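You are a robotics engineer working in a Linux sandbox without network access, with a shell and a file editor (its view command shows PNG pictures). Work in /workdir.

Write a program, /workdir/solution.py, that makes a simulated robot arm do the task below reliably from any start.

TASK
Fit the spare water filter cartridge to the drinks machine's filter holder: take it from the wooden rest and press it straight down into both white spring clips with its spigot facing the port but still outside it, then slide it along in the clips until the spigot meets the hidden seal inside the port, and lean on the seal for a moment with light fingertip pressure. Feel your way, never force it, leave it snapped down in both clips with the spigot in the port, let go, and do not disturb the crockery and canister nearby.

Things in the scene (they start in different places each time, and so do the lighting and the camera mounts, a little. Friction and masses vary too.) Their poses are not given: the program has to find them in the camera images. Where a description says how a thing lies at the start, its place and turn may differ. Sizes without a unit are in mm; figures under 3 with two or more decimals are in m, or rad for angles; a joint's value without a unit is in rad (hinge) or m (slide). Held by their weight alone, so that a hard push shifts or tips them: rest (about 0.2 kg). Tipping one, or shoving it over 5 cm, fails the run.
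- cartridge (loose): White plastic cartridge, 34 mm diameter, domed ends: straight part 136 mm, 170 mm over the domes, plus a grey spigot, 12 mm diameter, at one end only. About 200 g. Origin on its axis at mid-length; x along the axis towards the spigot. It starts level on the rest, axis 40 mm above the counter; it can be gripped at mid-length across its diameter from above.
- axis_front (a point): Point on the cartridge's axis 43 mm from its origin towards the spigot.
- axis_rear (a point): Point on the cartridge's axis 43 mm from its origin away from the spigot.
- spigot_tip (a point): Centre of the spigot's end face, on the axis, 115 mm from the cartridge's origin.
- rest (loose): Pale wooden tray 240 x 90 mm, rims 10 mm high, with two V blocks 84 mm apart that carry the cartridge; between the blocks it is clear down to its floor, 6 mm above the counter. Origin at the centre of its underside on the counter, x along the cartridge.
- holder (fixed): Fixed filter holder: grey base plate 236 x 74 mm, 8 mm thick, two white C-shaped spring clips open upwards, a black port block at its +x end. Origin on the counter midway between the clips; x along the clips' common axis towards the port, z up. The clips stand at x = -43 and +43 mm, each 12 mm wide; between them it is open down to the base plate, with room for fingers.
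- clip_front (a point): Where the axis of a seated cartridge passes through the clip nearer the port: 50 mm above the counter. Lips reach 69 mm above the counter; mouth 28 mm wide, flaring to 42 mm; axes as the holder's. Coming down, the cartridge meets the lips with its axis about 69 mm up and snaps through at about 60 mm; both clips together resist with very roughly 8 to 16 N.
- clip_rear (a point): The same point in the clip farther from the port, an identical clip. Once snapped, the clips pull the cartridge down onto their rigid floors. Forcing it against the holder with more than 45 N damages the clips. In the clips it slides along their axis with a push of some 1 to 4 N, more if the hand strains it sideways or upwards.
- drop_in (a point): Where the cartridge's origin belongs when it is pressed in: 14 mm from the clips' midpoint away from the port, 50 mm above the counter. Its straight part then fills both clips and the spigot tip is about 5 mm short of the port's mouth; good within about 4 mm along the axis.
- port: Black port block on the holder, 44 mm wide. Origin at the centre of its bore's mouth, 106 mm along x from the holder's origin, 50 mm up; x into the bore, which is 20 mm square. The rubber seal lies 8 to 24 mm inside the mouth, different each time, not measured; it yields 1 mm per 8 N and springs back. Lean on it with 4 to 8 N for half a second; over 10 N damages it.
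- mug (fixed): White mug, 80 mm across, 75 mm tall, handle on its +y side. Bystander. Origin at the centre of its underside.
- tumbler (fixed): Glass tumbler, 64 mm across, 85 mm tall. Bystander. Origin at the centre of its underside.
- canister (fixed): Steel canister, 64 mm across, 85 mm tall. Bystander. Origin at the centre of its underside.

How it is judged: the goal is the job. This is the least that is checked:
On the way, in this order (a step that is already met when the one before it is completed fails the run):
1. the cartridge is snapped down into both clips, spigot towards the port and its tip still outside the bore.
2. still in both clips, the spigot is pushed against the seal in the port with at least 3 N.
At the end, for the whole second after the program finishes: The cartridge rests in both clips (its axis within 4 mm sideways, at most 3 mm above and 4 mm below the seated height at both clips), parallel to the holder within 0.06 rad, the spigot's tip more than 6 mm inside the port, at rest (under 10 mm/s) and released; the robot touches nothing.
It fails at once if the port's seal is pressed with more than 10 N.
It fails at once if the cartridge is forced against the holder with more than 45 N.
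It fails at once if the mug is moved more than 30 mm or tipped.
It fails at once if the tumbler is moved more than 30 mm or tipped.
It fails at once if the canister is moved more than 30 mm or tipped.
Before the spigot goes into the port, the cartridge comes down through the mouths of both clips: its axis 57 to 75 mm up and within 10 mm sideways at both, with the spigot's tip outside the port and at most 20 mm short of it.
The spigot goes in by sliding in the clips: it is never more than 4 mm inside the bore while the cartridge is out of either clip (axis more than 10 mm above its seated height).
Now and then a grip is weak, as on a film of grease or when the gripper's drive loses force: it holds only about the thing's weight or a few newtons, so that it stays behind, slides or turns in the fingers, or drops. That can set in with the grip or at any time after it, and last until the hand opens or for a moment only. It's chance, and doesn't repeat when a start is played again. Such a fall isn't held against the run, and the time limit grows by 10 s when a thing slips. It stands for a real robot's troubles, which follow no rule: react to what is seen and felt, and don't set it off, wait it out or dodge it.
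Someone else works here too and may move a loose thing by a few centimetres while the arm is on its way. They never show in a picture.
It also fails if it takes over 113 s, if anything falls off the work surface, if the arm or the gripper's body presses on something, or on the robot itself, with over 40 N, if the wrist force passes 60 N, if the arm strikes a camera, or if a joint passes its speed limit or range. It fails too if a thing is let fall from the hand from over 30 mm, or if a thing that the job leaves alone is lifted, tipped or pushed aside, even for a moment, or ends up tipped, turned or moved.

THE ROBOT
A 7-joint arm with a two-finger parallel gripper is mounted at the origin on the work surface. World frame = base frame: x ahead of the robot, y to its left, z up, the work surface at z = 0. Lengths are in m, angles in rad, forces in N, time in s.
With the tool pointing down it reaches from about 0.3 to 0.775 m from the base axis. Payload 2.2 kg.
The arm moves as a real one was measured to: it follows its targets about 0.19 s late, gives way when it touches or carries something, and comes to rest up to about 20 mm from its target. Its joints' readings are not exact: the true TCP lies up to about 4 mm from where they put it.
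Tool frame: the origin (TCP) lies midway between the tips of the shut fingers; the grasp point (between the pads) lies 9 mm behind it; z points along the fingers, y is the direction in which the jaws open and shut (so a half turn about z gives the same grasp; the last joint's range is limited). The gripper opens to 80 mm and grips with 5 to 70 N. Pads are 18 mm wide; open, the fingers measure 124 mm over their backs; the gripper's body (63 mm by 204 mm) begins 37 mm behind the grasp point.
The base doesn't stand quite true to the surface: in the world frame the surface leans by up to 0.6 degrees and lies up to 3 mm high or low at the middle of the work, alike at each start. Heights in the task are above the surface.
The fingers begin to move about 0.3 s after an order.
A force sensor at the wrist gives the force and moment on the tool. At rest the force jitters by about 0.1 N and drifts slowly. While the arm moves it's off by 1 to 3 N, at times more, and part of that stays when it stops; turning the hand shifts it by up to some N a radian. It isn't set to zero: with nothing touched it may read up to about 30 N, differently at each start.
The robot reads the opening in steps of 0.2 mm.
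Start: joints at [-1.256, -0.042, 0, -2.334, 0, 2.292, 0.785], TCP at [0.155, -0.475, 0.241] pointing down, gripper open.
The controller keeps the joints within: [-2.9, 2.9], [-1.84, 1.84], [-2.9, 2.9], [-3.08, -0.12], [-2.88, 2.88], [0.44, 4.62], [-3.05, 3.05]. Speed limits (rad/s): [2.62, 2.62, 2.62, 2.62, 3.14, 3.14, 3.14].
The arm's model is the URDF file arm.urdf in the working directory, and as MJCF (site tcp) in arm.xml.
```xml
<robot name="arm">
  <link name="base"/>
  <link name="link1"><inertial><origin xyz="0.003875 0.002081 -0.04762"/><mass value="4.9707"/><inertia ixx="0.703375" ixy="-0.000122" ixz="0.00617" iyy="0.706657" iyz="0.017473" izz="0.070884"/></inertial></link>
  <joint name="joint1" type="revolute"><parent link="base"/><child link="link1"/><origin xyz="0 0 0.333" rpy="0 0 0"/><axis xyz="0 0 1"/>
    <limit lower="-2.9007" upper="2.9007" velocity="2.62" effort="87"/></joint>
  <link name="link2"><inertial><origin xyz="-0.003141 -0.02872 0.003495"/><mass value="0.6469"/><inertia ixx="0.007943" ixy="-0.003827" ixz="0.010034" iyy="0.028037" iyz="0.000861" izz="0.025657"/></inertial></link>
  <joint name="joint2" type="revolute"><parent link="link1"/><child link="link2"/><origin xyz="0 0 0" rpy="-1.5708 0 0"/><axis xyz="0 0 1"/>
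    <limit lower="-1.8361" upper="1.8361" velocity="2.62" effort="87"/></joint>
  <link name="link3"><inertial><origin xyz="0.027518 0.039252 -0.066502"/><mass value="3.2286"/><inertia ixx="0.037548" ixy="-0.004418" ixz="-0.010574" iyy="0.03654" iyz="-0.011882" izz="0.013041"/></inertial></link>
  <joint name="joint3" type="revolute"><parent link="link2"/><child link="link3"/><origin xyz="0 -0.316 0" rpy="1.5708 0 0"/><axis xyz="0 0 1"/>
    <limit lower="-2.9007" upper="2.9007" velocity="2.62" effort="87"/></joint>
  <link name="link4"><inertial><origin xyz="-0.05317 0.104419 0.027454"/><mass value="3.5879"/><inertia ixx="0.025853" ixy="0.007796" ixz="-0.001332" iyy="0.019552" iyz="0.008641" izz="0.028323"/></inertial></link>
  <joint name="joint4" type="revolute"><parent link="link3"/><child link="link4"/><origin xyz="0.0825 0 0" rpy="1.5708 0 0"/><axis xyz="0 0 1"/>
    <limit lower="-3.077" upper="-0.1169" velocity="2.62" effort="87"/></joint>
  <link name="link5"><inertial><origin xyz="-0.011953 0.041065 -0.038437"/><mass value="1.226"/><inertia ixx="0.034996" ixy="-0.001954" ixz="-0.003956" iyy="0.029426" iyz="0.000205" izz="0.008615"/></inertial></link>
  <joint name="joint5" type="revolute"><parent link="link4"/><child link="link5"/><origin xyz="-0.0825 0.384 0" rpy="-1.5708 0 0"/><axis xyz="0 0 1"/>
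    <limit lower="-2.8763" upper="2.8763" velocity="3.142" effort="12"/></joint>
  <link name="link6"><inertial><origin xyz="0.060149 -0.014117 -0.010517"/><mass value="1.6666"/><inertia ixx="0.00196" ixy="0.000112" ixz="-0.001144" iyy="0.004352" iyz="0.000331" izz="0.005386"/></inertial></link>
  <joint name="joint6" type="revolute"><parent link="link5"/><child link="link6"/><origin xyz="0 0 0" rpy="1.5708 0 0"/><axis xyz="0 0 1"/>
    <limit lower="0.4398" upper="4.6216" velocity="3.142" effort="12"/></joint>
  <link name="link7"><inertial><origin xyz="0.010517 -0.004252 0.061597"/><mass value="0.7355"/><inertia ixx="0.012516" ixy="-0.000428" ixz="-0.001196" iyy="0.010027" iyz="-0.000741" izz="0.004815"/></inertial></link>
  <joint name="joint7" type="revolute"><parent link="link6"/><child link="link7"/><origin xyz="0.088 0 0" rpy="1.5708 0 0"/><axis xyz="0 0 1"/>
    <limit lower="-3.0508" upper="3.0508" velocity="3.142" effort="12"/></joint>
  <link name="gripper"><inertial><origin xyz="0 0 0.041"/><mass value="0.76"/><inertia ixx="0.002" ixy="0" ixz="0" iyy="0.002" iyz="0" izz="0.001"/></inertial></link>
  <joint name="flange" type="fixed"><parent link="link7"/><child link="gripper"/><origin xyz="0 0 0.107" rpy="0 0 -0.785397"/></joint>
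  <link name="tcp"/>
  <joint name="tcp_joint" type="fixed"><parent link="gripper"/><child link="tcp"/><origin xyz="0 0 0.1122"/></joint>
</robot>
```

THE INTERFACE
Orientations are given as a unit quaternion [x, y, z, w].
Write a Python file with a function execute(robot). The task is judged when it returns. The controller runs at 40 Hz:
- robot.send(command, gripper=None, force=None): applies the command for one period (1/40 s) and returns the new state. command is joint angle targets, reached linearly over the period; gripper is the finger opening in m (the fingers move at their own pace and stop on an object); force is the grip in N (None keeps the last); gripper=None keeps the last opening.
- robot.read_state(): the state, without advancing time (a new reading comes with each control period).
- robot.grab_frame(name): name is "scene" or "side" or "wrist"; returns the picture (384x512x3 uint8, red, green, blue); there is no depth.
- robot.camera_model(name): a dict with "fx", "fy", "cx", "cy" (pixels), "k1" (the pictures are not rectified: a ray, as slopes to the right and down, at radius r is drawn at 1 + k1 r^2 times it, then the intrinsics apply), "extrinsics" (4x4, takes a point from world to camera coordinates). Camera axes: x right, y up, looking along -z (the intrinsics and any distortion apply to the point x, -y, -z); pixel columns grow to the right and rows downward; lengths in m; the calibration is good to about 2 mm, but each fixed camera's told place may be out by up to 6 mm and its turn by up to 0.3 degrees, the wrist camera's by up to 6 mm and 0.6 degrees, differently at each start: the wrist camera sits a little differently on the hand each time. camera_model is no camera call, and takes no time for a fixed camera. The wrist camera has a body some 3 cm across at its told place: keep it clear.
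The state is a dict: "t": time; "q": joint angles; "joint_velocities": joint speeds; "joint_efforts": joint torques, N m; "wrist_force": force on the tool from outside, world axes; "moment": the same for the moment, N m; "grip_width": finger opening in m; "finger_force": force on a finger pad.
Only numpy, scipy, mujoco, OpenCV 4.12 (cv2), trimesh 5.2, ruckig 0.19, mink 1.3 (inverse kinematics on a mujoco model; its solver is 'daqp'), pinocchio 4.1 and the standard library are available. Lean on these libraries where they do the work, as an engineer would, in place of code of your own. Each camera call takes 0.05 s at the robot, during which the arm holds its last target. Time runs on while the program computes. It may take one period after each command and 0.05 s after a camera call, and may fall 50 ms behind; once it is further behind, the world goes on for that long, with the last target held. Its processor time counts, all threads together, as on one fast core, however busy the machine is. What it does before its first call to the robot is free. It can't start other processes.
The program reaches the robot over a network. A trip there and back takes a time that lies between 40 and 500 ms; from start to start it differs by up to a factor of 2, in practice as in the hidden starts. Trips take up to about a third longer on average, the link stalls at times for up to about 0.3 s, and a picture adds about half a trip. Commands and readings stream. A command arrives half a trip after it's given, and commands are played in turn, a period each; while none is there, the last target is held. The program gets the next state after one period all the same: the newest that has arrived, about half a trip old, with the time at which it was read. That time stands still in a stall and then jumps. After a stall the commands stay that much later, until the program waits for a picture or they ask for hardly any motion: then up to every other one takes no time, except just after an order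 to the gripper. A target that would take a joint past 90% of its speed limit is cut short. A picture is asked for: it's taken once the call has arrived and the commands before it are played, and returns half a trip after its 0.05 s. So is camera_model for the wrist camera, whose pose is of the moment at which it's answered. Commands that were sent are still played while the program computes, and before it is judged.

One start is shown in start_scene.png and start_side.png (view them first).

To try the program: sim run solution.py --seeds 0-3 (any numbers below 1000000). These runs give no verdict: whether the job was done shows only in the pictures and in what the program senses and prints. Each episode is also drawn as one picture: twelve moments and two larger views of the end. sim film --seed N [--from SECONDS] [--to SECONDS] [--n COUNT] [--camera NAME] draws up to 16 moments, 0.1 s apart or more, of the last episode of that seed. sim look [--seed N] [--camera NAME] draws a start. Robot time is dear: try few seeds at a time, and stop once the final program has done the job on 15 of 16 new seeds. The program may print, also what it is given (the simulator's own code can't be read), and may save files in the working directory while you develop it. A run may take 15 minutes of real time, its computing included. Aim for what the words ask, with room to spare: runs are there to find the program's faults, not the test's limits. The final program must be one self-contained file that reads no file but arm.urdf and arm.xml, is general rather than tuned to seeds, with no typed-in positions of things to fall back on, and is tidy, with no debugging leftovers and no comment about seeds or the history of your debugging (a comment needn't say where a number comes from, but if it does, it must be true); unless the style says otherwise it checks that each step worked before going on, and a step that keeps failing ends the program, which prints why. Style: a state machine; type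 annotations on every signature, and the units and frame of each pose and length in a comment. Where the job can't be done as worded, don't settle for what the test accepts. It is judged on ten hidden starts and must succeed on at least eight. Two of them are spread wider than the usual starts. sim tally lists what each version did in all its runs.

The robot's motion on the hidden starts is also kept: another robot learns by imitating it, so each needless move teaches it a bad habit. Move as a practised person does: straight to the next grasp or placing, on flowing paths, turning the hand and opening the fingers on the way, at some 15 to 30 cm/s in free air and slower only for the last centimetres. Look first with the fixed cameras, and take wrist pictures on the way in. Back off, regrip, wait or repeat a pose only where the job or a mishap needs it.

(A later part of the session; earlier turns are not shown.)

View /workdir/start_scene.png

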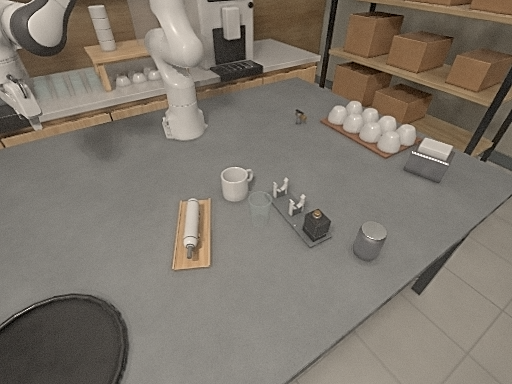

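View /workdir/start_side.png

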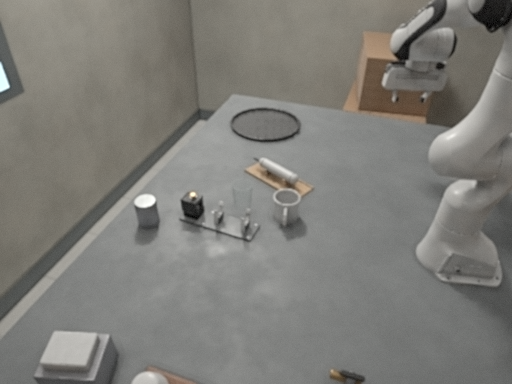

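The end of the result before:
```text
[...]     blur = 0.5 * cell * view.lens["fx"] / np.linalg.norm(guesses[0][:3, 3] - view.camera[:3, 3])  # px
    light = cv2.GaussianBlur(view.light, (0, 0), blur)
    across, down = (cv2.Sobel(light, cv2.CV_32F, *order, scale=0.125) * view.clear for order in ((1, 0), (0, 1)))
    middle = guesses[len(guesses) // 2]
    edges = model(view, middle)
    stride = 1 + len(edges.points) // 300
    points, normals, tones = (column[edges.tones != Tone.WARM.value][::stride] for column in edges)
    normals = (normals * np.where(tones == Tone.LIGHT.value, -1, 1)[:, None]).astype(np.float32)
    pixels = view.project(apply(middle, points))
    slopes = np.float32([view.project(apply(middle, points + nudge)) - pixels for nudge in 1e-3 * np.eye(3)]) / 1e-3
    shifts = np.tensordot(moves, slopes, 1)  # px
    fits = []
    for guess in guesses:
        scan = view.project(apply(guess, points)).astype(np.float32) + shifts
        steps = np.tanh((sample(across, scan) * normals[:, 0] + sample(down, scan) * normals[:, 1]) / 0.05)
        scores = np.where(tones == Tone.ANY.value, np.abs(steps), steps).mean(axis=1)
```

```bash
cd /workdir; sim run solution.py --seeds 100-103 | tee -a dev/final.txt
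```

```text
seed 100: ran (33.95 s, 0.78 s of it while the program computed)
  peaks (forces smoothed over 0.04 s; joint_speed as a share of its limit): {'wrist_N': 9.61, 'joint_speed': 0.32}
  printed:
      1.2 s  SURVEY: found the holder and the cartridge
      5.2 s  APPROACH: the cartridge is under the hand
      8.6 s  GRIP: gripped
     11.8 s  CARRY: the holder is in view
     14.5 s  LINE_UP: over the clips
     20.1 s  PRESS: snapped in at 9 N, tip 6.6 mm short of the port
     26.2 s  SLIDE: slid with 0.8 N, then met something
     29.4 s  LEAN: pushed with 5.7 N, tip 17.8 mm in
     32.4 s  LEAVE: fitted: in both clips, tip 17.2 mm in
seed 101: ran (32.4 s, 0.64 s of it while the program computed)
  peaks (forces smoothed over 0.04 s; joint_speed as a share of its limit): {'wrist_N': 9.85, 'joint_speed': 0.24}
  printed:
      1.2 s  SURVEY: found the holder and the cartridge
      5.9 s  APPROACH: the cartridge is under the hand
      9.1 s  GRIP: gripped
     12.5 s  CARRY: the holder is in view
     14.9 s  LINE_UP: over the clips
     20.3 s  PRESS: snapped in at 9 N, tip 6.0 mm short of the port
     24.9 s  SLIDE: slid with 1.1 N, then met something
     28.1 s  LEAN: pushed with 5.9 N, tip 8.8 mm in
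     31.0 s  LEAVE: fitted: in both clips, tip 8.4 mm in
seed 102: ran (34.23 s, 0.68 s of it while the program computed)
  peaks (forces smoothed over 0.04 s; joint_speed as a share of its limit): {'wrist_N': 8.99, 'joint_speed': 0.29}
  printed:
      1.4 s  SURVEY: found the holder and the cartridge
      5.4 s  APPROACH: the cartridge is under the hand
      9.0 s  GRIP: gripped
     12.1 s  CARRY: the holder is in view
     14.7 s  LINE_UP: over the clips
     20.4 s  PRESS: snapped in at 9 N, tip 5.4 mm short of the port
     26.5 s  SLIDE: slid with 1.2 N, then met something
     29.6 s  LEAN: pushed with 6.2 N, tip 17.2 mm in
     32.6 s  LEAVE: fitted: in both clips, tip 16.0 mm in
seed 103: ran (35.11 s, 0.62 s of it while the program computed)
  peaks (forces smoothed over 0.04 s; joint_speed as a share of its limit): {'wrist_N': 10.58, 'joint_speed': 0.32}
  printed:
      1.4 s  SURVEY: found the holder and the cartridge
      5.9 s  APPROACH: the cartridge is under the hand
      9.2 s  GRIP: gripped
     11.8 s  CARRY: the holder is in view
     14.3 s  LINE_UP: over the clips
     19.7 s  PRESS: snapped in at 8 N, tip 6.8 mm short of the port
     27.4 s  SLIDE: slid with 0.2 N, then met something
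     30.5 s  LEAN: pushed with 5.2 N, tip 24.2 mm in
     33.7 s  LEAVE: fitted: in both clips, tip 23.3 mm in
seed 100 drawn, picture: /workdir/pics/film_50_100.png
seed 101 drawn, picture: /workdir/pics/film_50_101.png
seed 102 drawn, picture: /workdir/pics/film_50_102.png
seed 103 drawn, picture: /workdir/pics/film_50_103.png
4 run
```

View /workdir/pics/film_50_101.png

```bash
cd /workdir; sim run solution.py --seeds 104-107 | tee -a dev/final.txt
```

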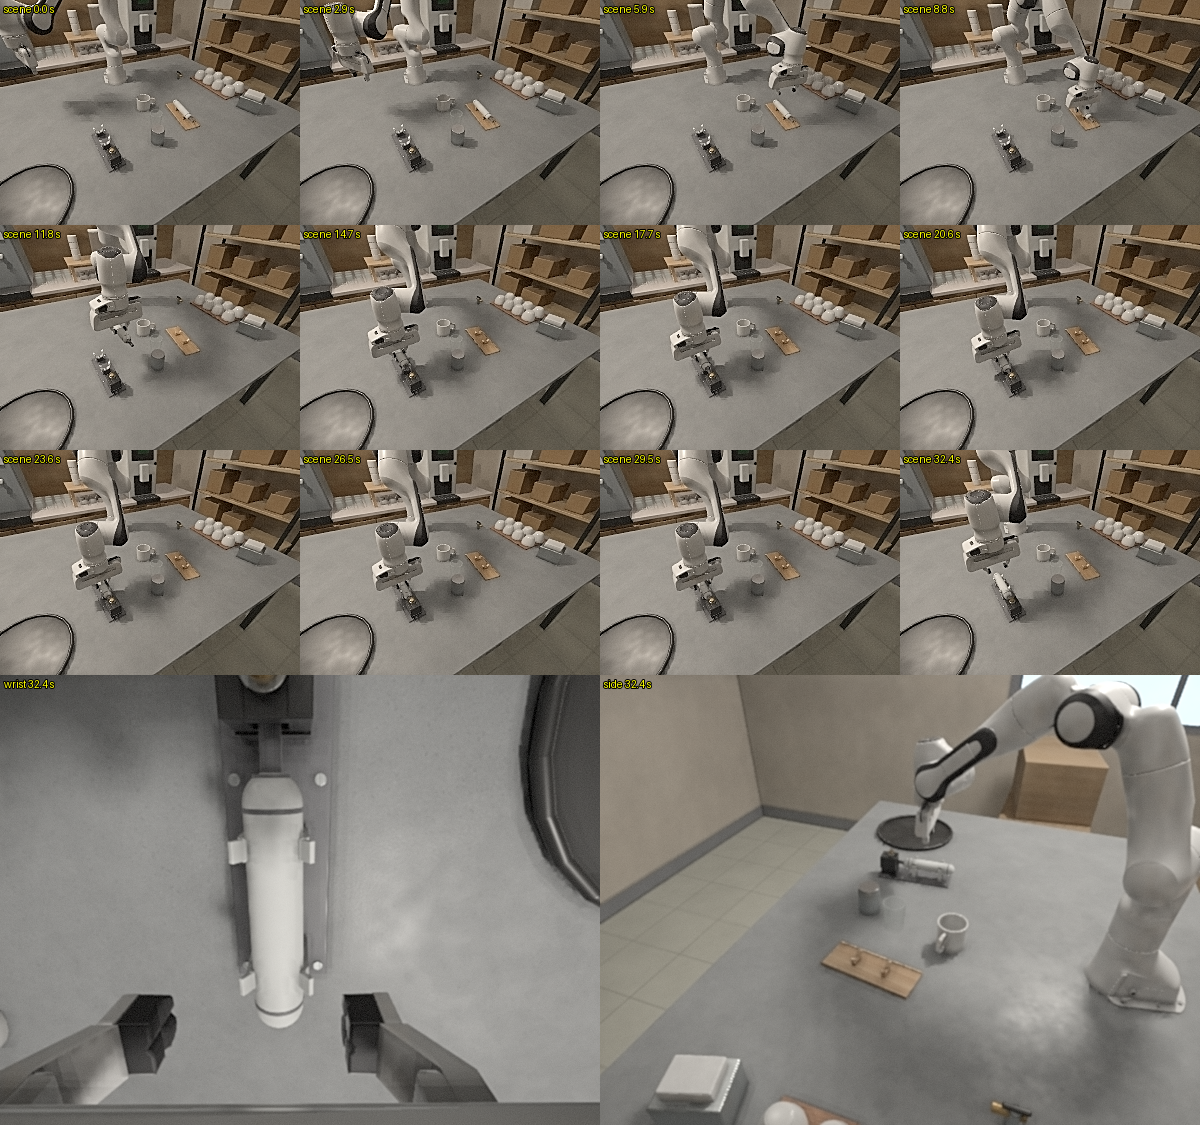

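```text
seed 104: ran (33.92 s, 0.73 s of it while the program computed)
  peaks (forces smoothed over 0.04 s; joint_speed as a share of its limit): {'wrist_N': 9.53, 'joint_speed': 0.24}
  printed:
      1.4 s  SURVEY: found the holder and the cartridge
      5.0 s  APPROACH: the cartridge is under the hand
      8.4 s  GRIP: gripped
     11.7 s  CARRY: the holder is in view
     14.4 s  LINE_UP: over the clips
     19.5 s  PRESS: snapped in at 8 N, tip 4.4 mm short of the port
     26.2 s  SLIDE: slid with 0.9 N, then met something
     29.4 s  LEAN: pushed with 5.9 N, tip 22.0 mm in
     32.4 s  LEAVE: fitted: in both clips, tip 21.1 mm in
seed 105: ran (30.72 s, 0.75 s of it while the program computed)
  peaks (forces smoothed over 0.04 s; joint_speed as a share of its limit): {'wrist_N': 9.4, 'joint_speed': 0.23}
  printed:
      1.2 s  SURVEY: found the holder and the cartridge
      4.8 s  APPROACH: the cartridge is under the hand
      8.0 s  GRIP: gripped
     10.7 s  CARRY: the holder is in view
     13.4 s  LINE_UP: over the clips
     18.3 s  PRESS: snapped in at 8 N, tip 4.5 mm short of the port
     23.4 s  SLIDE: slid with 0.7 N, then met something
     26.4 s  LEAN: pushed with 5.6 N, tip 12.8 mm in
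     29.2 s  LEAVE: fitted: in both clips, tip 11.9 mm in
seed 106: ran (37.64 s, 0.78 s of it while the program computed)
  peaks (forces smoothed over 0.04 s; joint_speed as a share of its limit): {'wrist_N': 8.58, 'joint_speed': 0.25}
  printed:
      1.4 s  SURVEY: found the holder and the cartridge
      6.0 s  APPROACH: the cartridge is under the hand
      9.3 s  GRIP: gripped
     10.1 s  CARRY: the cartridge slipped out of the fingers
     11.7 s  APPROACH: the cartridge is under the hand
     14.9 s  GRIP: gripped
     18.2 s  CARRY: the holder is in view
     20.7 s  LINE_UP: over the clips
     25.5 s  PRESS: snapped in at 8 N, tip 4.4 mm short of the port
     30.0 s  SLIDE: slid with 0.5 N, then met something
     33.1 s  LEAN: pushed with 5.5 N, tip 10.8 mm in
     36.2 s  LEAVE: fitted: in both clips, tip 10.3 mm in
seed 107: ran (33.37 s, 0.66 s of it while the program computed)
  peaks (forces smoothed over 0.04 s; joint_speed as a share of its limit): {'wrist_N': 8.14, 'joint_speed': 0.23}
  printed:
      1.4 s  SURVEY: found the holder and the cartridge
      5.1 s  APPROACH: the cartridge is under the hand
      8.6 s  GRIP: gripped
     11.9 s  CARRY: the holder is in view
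     14.6 s  LINE_UP: over the clips
     20.4 s  PRESS: snapped in at 9 N, tip 6.9 mm short of the port
     25.2 s  SLIDE: slid with 0.9 N, then met something
     28.7 s  LEAN: pushed with 5.8 N, tip 9.5 mm in
     31.9 s  LEAVE: fitted: in both clips, tip 8.8 mm in
seed 104 drawn, picture: /workdir/pics/film_54_104.png
seed 105 drawn, picture: /workdir/pics/film_54_105.png
seed 106 drawn, picture: /workdir/pics/film_54_106.png
seed 107 drawn, picture: /workdir/pics/film_54_107.png
4 run
```

```bash
cd /workdir; sim film --seed 106 --from 9 --to 12 --n 12 --camera side; sim run solution.py --seeds 108-111 | tee -a dev/final.txt
```

```text
picture: /workdir/pics/part_1_106.png
seed 108: ran (31.41 s, 0.72 s of it while the program computed)
  peaks (forces smoothed over 0.04 s; joint_speed as a share of its limit): {'wrist_N': 8.84, 'joint_speed': 0.33}
  printed:
      1.0 s  SURVEY: found the holder and the cartridge
      5.1 s  APPROACH: the cartridge is under the hand
      8.2 s  GRIP: gripped
     11.6 s  CARRY: the holder is in view
     14.1 s  LINE_UP: over the clips
     19.5 s  PRESS: snapped in at 9 N, tip 4.3 mm short of the port
     24.0 s  SLIDE: slid with 1.2 N, then met something
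     27.1 s  LEAN: pushed with 6.0 N, tip 10.3 mm in
     29.9 s  LEAVE: fitted: in both clips, tip 9.4 mm in
seed 109: ran (33.93 s, 0.69 s of it while the program computed)
  peaks (forces smoothed over 0.04 s; joint_speed as a share of its limit): {'wrist_N': 8.67, 'joint_speed': 0.24}
  printed:
      1.3 s  SURVEY: found the holder and the cartridge
      6.0 s  APPROACH: the cartridge is under the hand
      9.3 s  GRIP: gripped
     12.7 s  CARRY: the holder is in view
     15.2 s  LINE_UP: over the clips
     20.2 s  PRESS: snapped in at 8 N, tip 6.9 mm short of the port
     25.4 s  SLIDE: slid with 0.5 N, then met something
     29.5 s  LEAN: pushed with 6.0 N, tip 11.6 mm in
     32.5 s  LEAVE: fitted: in both clips, tip 11.2 mm in
seed 110: ran (35.99 s, 0.68 s of it while the program computed)
  peaks (forces smoothed over 0.04 s; joint_speed as a share of its limit): {'wrist_N': 9.65, 'joint_speed': 0.24}
  printed:
      1.5 s  SURVEY: found the holder and the cartridge
      6.7 s  APPROACH: the cartridge is under the hand
     10.0 s  GRIP: gripped
     13.6 s  CARRY: the holder is in view
     16.1 s  LINE_UP: over the clips
     21.5 s  PRESS: snapped in at 9 N, tip 5.1 mm short of the port
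     27.9 s  SLIDE: slid with 0.8 N, then met something
     31.4 s  LEAN: pushed with 5.7 N, tip 18.5 mm in
     34.5 s  LEAVE: fitted: in both clips, tip 18.1 mm in
seed 111: ran (39.01 s, 0.83 s of it while the program computed)
  peaks (forces smoothed over 0.04 s; joint_speed as a share of its limit): {'wrist_N': 9.27, 'joint_speed': 0.32}
  printed:
      1.2 s  SURVEY: found the holder and the cartridge
      5.4 s  APPROACH: the cartridge is under the hand
      8.6 s  GRIP: gripped
      9.5 s  CARRY: the cartridge slipped out of the fingers
     11.2 s  APPROACH: the cartridge is under the hand
     14.4 s  GRIP: gripped
     17.8 s  CARRY: the holder is in view
     20.3 s  LINE_UP: over the clips
     25.9 s  PRESS: snapped in at 9 N, tip 4.9 mm short of the port
     31.6 s  SLIDE: slid with 1.4 N, then met something
     34.7 s  LEAN: pushed with 6.0 N, tip 15.1 mm in
     37.6 s  LEAVE: fitted: in both clips, tip 14.6 mm in
seed 108 drawn, picture: /workdir/pics/film_58_108.png
seed 109 drawn, picture: /workdir/pics/film_58_109.png
seed 110 drawn, picture: /workdir/pics/film_58_110.png
seed 111 drawn, picture: /workdir/pics/film_58_111.png
4 run
```

View /workdir/pics/part_1_106.png

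```bash
cd /workdir; sim run solution.py --seeds 112-115 | tee -a dev/final.txt
```

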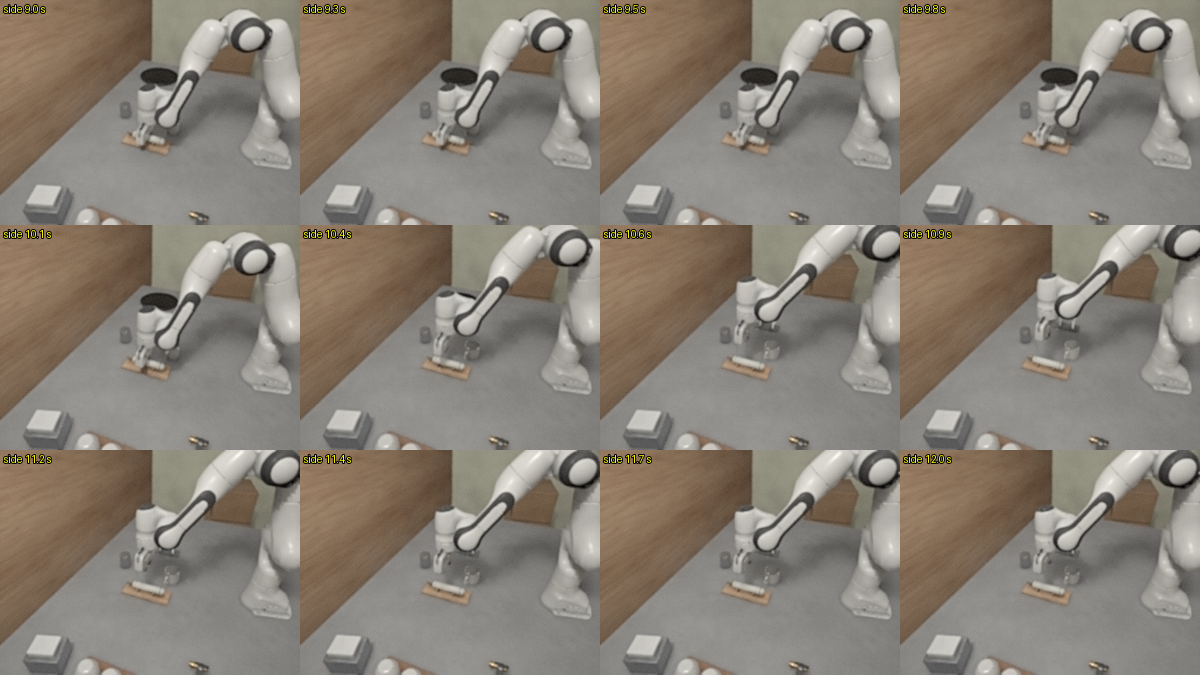

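```text
seed 112: ran (31.85 s, 0.62 s of it while the program computed)
  peaks (forces smoothed over 0.04 s; joint_speed as a share of its limit): {'wrist_N': 8.1, 'joint_speed': 0.24}
  printed:
      0.9 s  SURVEY: found the holder and the cartridge
      4.6 s  APPROACH: the cartridge is under the hand
      7.7 s  GRIP: gripped
     10.5 s  CARRY: the holder is in view
     13.1 s  LINE_UP: over the clips
     18.3 s  PRESS: snapped in at 8 N, tip 4.1 mm short of the port
     24.5 s  SLIDE: slid with 0.5 N, then met something
     27.6 s  LEAN: pushed with 5.4 N, tip 21.3 mm in
     30.4 s  LEAVE: fitted: in both clips, tip 20.3 mm in
seed 113: ran (33.03 s, 0.63 s of it while the program computed)
  peaks (forces smoothed over 0.04 s; joint_speed as a share of its limit): {'wrist_N': 5.9, 'joint_speed': 0.23}
  printed:
      1.5 s  SURVEY: found the holder and the cartridge
      5.1 s  APPROACH: the cartridge is under the hand
      8.8 s  GRIP: gripped
     12.2 s  CARRY: the holder is in view
     15.0 s  LINE_UP: over the clips
     20.2 s  PRESS: snapped in at 8 N, tip 4.8 mm short of the port
     24.9 s  SLIDE: slid with 0.9 N, then met something
     28.2 s  LEAN: pushed with 6.0 N, tip 11.0 mm in
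     31.5 s  LEAVE: fitted: in both clips, tip 9.5 mm in
seed 114: ran (35.0 s, 0.72 s of it while the program computed)
  peaks (forces smoothed over 0.04 s; joint_speed as a share of its limit): {'wrist_N': 6.5, 'joint_speed': 0.25}
  printed:
      1.8 s  SURVEY: found the holder and the cartridge
      6.9 s  APPROACH: the cartridge is under the hand
     10.5 s  GRIP: gripped
     13.8 s  CARRY: the holder is in view
     16.6 s  LINE_UP: over the clips
     21.8 s  PRESS: snapped in at 8 N, tip 6.1 mm short of the port
     26.9 s  SLIDE: slid with 0.7 N, then met something
     29.9 s  LEAN: pushed with 5.8 N, tip 11.0 mm in
     33.5 s  LEAVE: fitted: in both clips, tip 10.4 mm in
seed 115: ran (33.79 s, 0.76 s of it while the program computed)
  peaks (forces smoothed over 0.04 s; joint_speed as a share of its limit): {'wrist_N': 8.94, 'joint_speed': 0.25}
  printed:
      1.6 s  SURVEY: found the holder and the cartridge
      6.7 s  APPROACH: the cartridge is under the hand
     10.3 s  GRIP: gripped
     14.4 s  CARRY: the holder is in view
     17.0 s  LINE_UP: over the clips
     21.5 s  PRESS: snapped in at 7 N, tip 4.8 mm short of the port
     26.0 s  SLIDE: slid with 0.5 N, then met something
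     29.1 s  LEAN: pushed with 5.7 N, tip 10.5 mm in
     32.2 s  LEAVE: fitted: in both clips, tip 9.7 mm in
seed 112 drawn, picture: /workdir/pics/film_62_112.png
seed 113 drawn, picture: /workdir/pics/film_62_113.png
seed 114 drawn, picture: /workdir/pics/film_62_114.png
seed 115 drawn, picture: /workdir/pics/film_62_115.png
4 run
```

```bash
cd /workdir; python - <<'E'
import cv2,glob,numpy as np
ims=[cv2.imread(glob.glob(f'pics/film_*_{s}.png')[0]) for s in range(100,116)]
def grid(t,n): return np.vstack([np.hstack(t[i:i+n]) for i in range(0,len(t),n)])
w=[cv2.putText(cv2.resize(i[675:,:600],(400,300),interpolation=cv2.INTER_AREA),str(100+k),(340,25),0,0.8,(0,0,255),2) for k,i in enumerate(ims)]
cv2.imwrite('dev/end_w.png',grid(w,4))
s=[cv2.putText(np.hstack([i[:225,:300],i[450:675,900:]]),str(100+k),(250,215),0,0.7,(0,0,255),2) for k,i in enumerate(ims)]
s+= [s[0]*0]*2
cv2.imwrite('dev/end_s.png',grid(s,3))
E
sim tally
```

View /workdir/dev/end_w.png

View /workdir/dev/end_s.png

```text
versions 1-9: 33 runs
version 10, dev/run.py: 1 runs, on seeds 11; peak wrist force 13 N, highest fall 0 mm, largest shift of a thing to be left alone 0 mm
version 11, dev/run.py: 3 runs, on seeds 14-16; peak wrist force 10 N, highest fall 0 mm, largest shift of a thing to be left alone 1 mm
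version 12, dev/run.py: 1 runs, on seeds 17; peak wrist force 9 N, highest fall 0 mm, largest shift of a thing to be left alone 4 mm
version 13, dev/run.py: 1 runs, on seeds 18; peak wrist force 8 N, highest fall 0 mm, largest shift of a thing to be left alone 1 mm
version 14, dev/run.py: 1 runs, on seeds 19; peak wrist force 17 N, highest fall 130 mm, largest shift of a thing to be left alone 0 mm
version 15, dev/run.py: 1 runs, on seeds 20; peak wrist force 10 N, highest fall 0 mm, largest shift of a thing to be left alone 2 mm
version 16, dev/run.py: 1 runs, on seeds 19; peak wrist force 4 N, highest fall 135 mm, largest shift of a thing to be left alone 0 mm
version 17, dev/run.py: 1 runs, on seeds 21; peak wrist force 11 N, highest fall 64 mm, largest shift of a thing to be left alone 2 mm
version 18, dev/run.py: 1 runs, on seeds 22; peak wrist force 8 N, highest fall 37 mm, largest shift of a thing to be left alone 2 mm
version 19, dev/run.py: 1 runs, on seeds 19; peak wrist force 9 N, highest fall 124 mm, largest shift of a thing to be left alone 0 mm
version 20, dev/run.py: 1 runs, on seeds 23; peak wrist force 8 N, highest fall 0 mm, largest shift of a thing to be left alone 2 mm
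version 21, solution.py as it stands: 16 runs, on seeds 100-115; peak wrist force 11 N, highest fall 0 mm, largest shift of a thing to be left alone 6 mm
```

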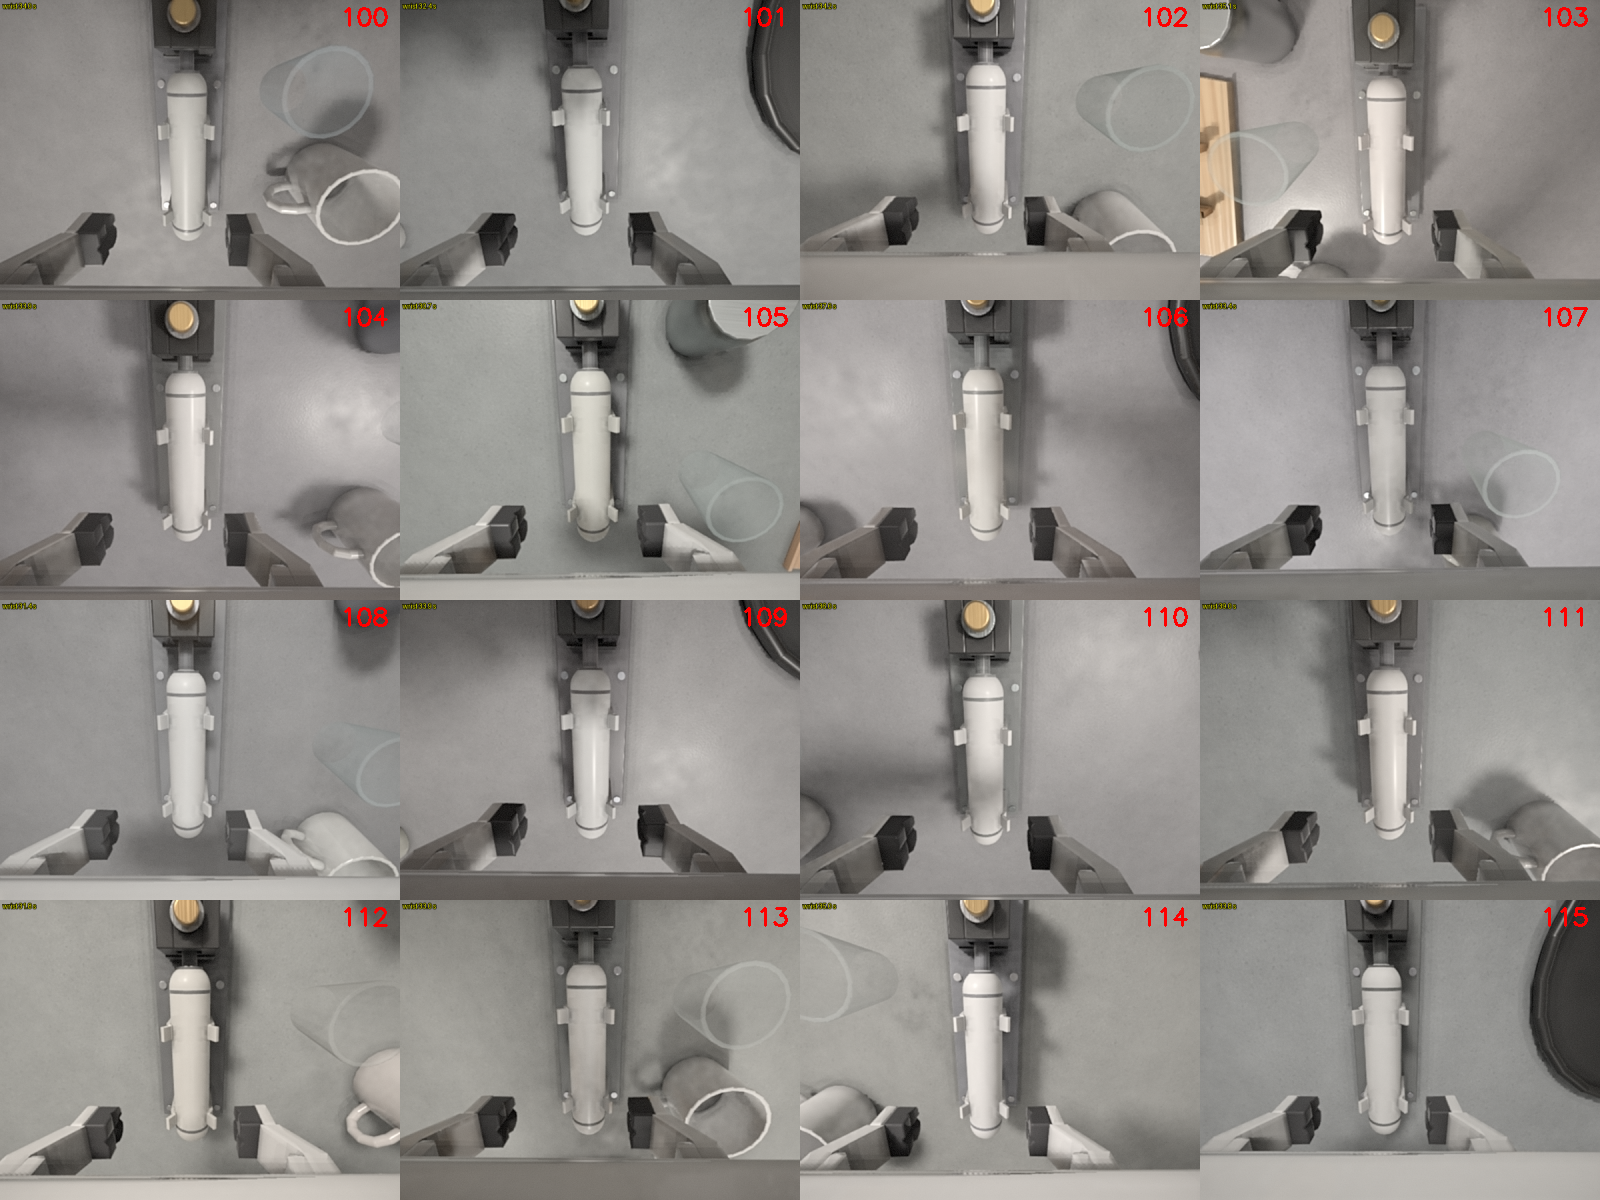

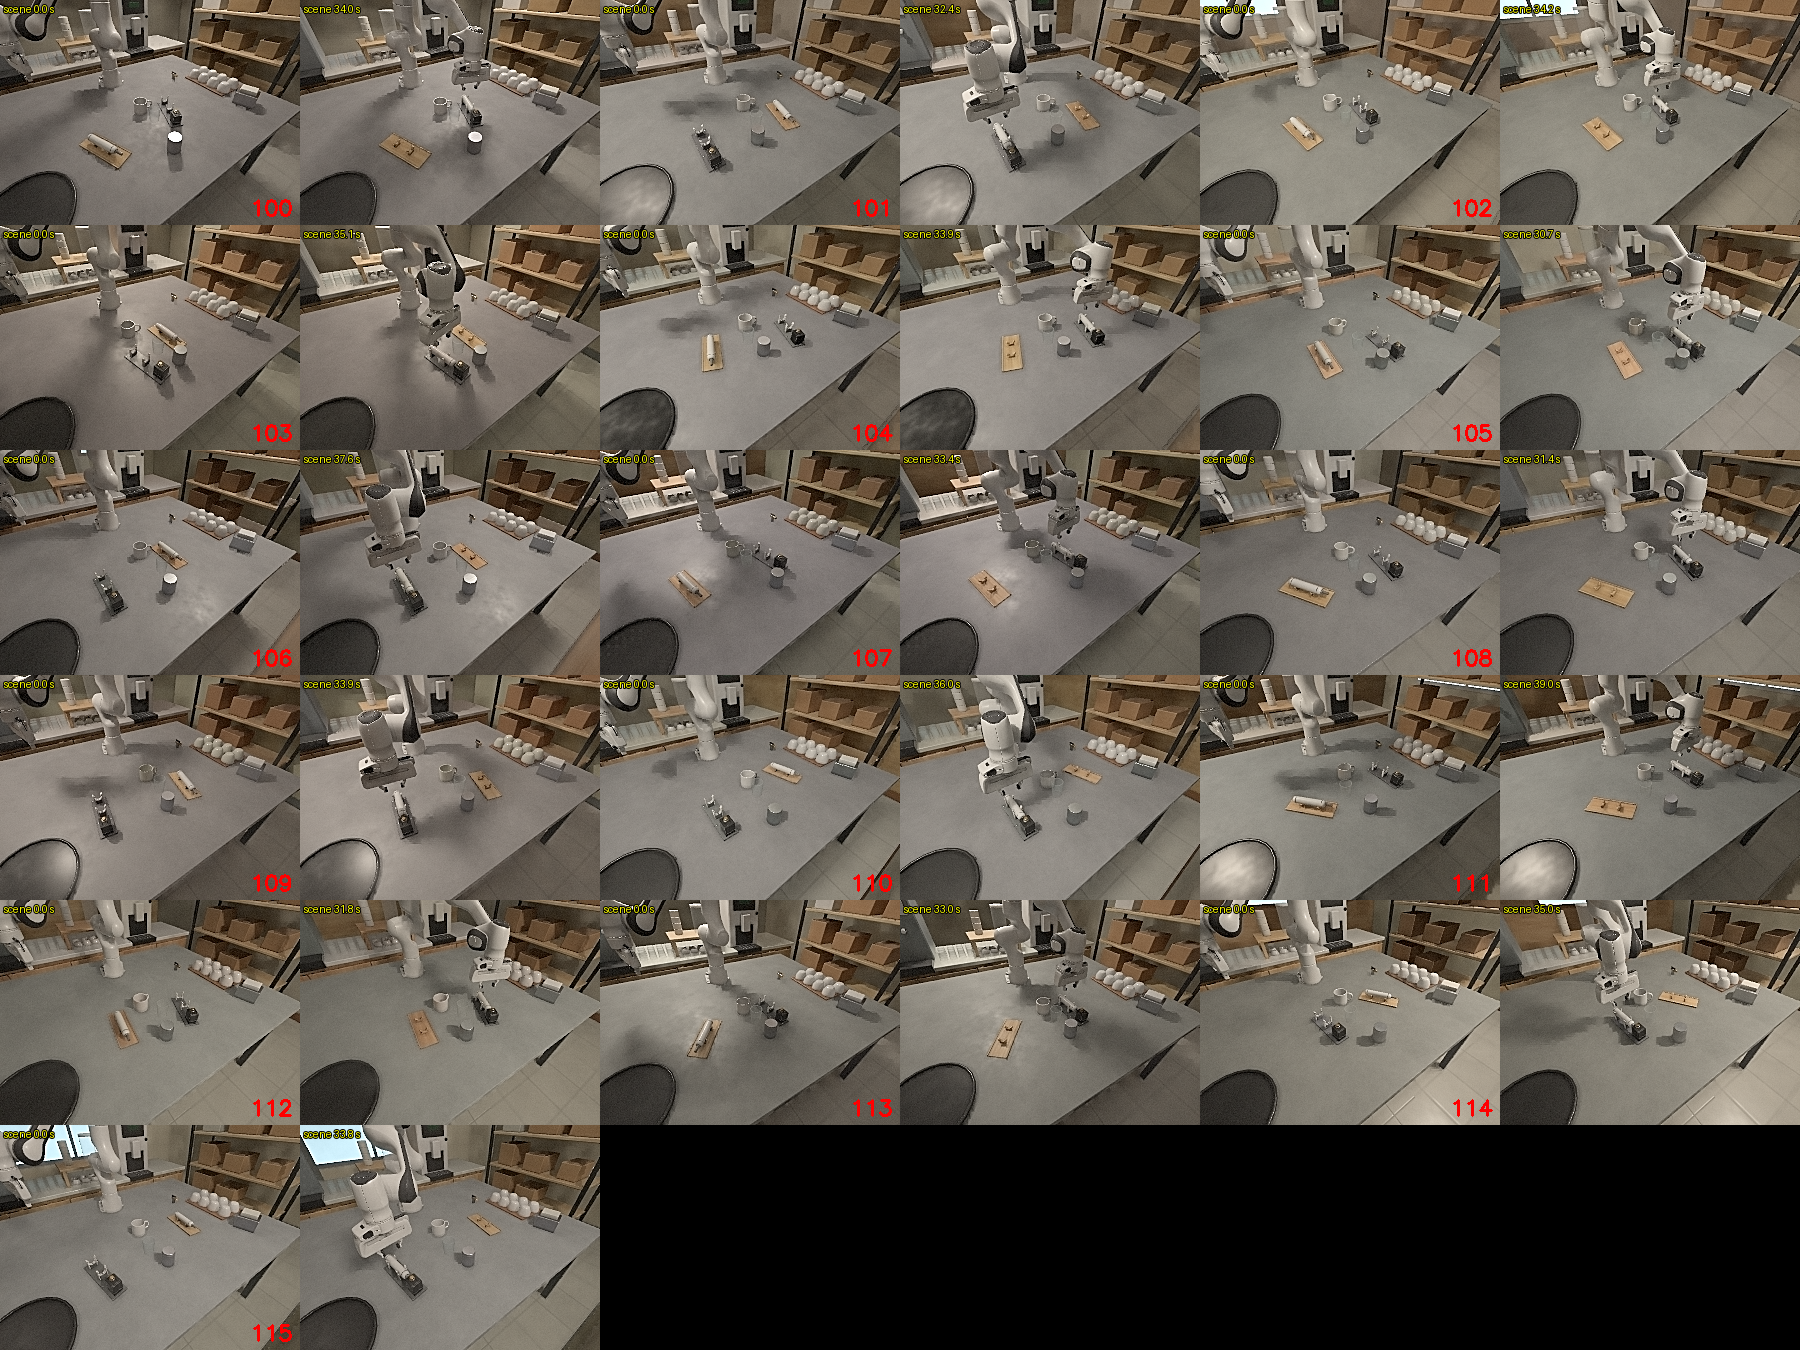

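```bash
cd /workdir; python - <<'E'
import cv2,glob,numpy as np
tiles=[]
pos={100:(105,152),101:(183,115),102:(103,133),103:(167,112),104:(112,129),105:(125,134),106:(168,105),107:(90,138),108:(106,142),109:(185,108),110:(182,98),111:(111,132),112:(123,130),113:(104,140),114:(179,98),115:(183,100)}
for s in range(100,116):
    i=cv2.imread(glob.glob(f'pics/film_*_{s}.png')[0]); x,y=pos[s]
    fr=[i[225*(k//4):225*(k//4+1),300*(k%4):300*(k%4+1)][y-28:y+28,x-36:x+36] for k in range(12)]
    def wm(a):
        a=a.astype(np.float32)+10; w=np.log(a[...,2]/a[...,0]); return np.clip((w-np.median(w))/0.3,0,1)
    a,b=wm(fr[0]),wm(fr[11])
    t=cv2.resize((np.dstack([b,b,a])*255).astype(np.uint8),None,fx=5,fy=5,interpolation=cv2.INTER_CUBIC)
    tiles.append(cv2.putText(t,str(s),(5,25),0,0.8,(0,255,0),2))
cv2.imwrite('dev/rest.png',np.vstack([np.hstack(tiles[k:k+4]) for k in range(0,16,4)]))
E
sim tally --help 2>&1 | head; cat dev/lg.py; cat dev/rec.py
```

View /workdir/dev/rest.png

```text
usage: sim tally [-h] [program]

positional arguments:
  program

options:
  -h, --help  show this help message and exit
import sys; from t_pads import *
def show(seed,t0,t1,st=3):
    log,pics,m=pickle.load(open(f'../data/r{seed}.pkl','rb')); L=[l for l in log if t0<=l['t']<=t1]; H=matrix(L[0]['goal']*[1,1,1,0,0,1]); I=np.linalg.inv(H)
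    np.set_printoptions(precision=1,suppress=True,linewidth=220); print('seed',seed,'pics',[p['s']['t'] for p in pics])
    for l in L[::st]: print(f"{l['t']:.2f}",'goal',pose_of(I@matrix(l['goal']))[:3]*1e3,'hand',pose_of(I@hand(l['q']))*1e3,'F',(l['wrist_force']-L[0]['wrist_force'])@H[:3,:3],'push',l['push'][:3]@H[:3,:3],'drag',l['drag'][[0,1,3,5,6]],round(l['grip_width']*1e3,1),round(l['finger_force'],1))
if __name__=="__main__": show(*[float(a) if '.' in a else int(a) for a in sys.argv[1:]])


import pickle as _pk
_execute=execute
class _Rec:
    def __init__(s,r): s.r=r; s.log=[]; s.pics=[]; s.models={}
    def send(s,c,**k):
        st=s.r.send(c,**k); a=_ARM[0]; s.log.append(dict(st,cmd=np.array(c),k=k,goal=a.goal.copy(),push=a.push.copy(),qd=a.planned.q,drag=a.drag.copy(),load=a.load)); return st
    def read_state(s): return s.r.read_state()
    def grab_frame(s,n):
        im=s.r.grab_frame(n); s.pics.append(dict(name=n,im=im,s=s.r.read_state(),n=len(s.log))); return im
    def camera_model(s,n):
        s.models[n]=s.r.camera_model(n); return s.models[n]
_ARM=[]; _i=Arm.__init__
def _init(s,r): _ARM.append(s); _i(s,r)
Arm.__init__=_init
def execute(robot):
    r=_Rec(robot)
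    try: _execute(r)
    finally:
        k=int(abs(r.models["scene"]["extrinsics"][0][3])*1e7); print("key",k)
        _pk.dump((r.log,r.pics,r.models),open(f"/workdir/data/key_{k}.pkl","wb"))

_pg=plan_grasp
def plan_grasp(*a):
    r=_pg(*a); print('      . grasp',pose_of(r[0]).round(3),r[1],round(crowding(a[0]@r[0],r[1],a[1],a[2]),4),np.round(a[1][4:],3).tolist()); return r
def _wrap(n):
    f=globals()[n]
    def g(*a):
        r=f(*a); A=_ARM[0]; print('      .',n,np.round(pose_of(r.transform)*1e3,1).tolist(),round(r.quality,2),*(('err',np.round((pose_of(A.hand())-A.goal)*1e3,1).tolist()) if 'cartridge' in n and 'survey' not in n else ())); return r
    globals()[n]=g
for _n in ('survey_holder','survey_cartridge','locate_pads','locate_cartridge','track_cartridge','locate_holder','track_holder'): _wrap(_n)
```

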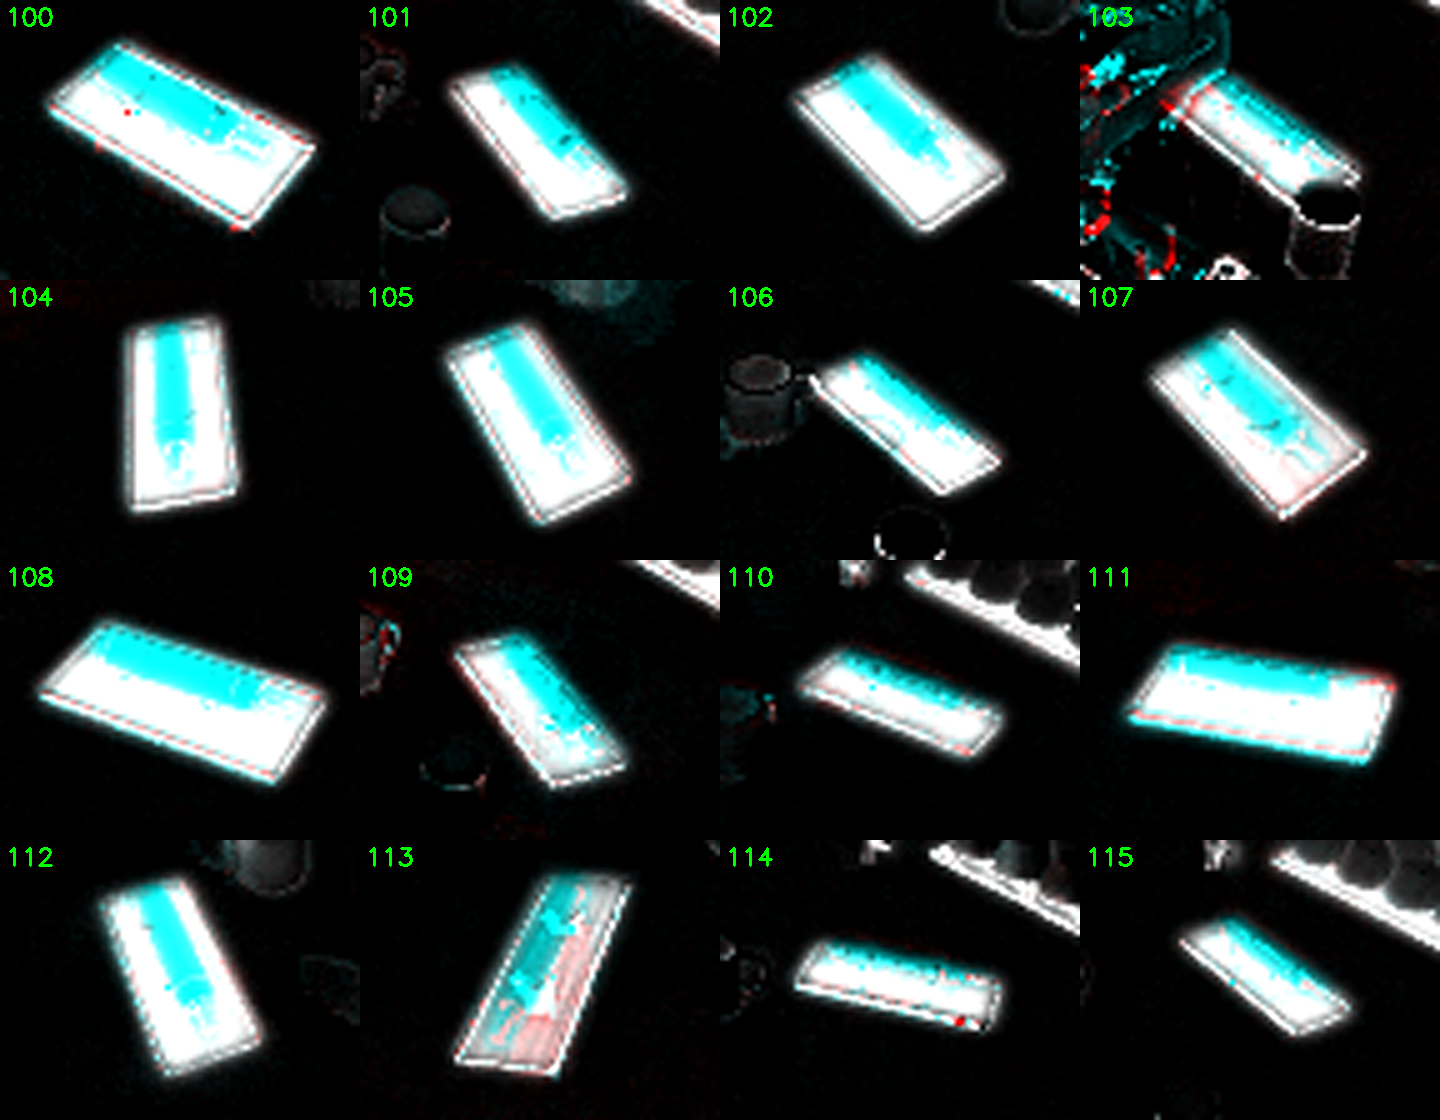

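```bash
cd /workdir; sim tally | tail -1; python - <<'E'
import ast
t=ast.parse(open('solution.py').read())
bad=[f.name for f in ast.walk(t) if isinstance(f,ast.FunctionDef) and (f.returns is None or any(a.annotation is None and a.arg!='self' for a in f.args.args))]
print('unannotated:',bad)
E
grep -n -i -E "seed|debug|open\(|pickle|imwrite|from_xml_path" solution.py
```

```text
version 21, solution.py as it stands: 16 runs, on seeds 100-115; peak wrist force 11 N, highest fall 0 mm, largest shift of a thing to be left alone 6 mm
unannotated: []
622:        self.model = mujoco.MjModel.from_xml_path("arm.xml")
```

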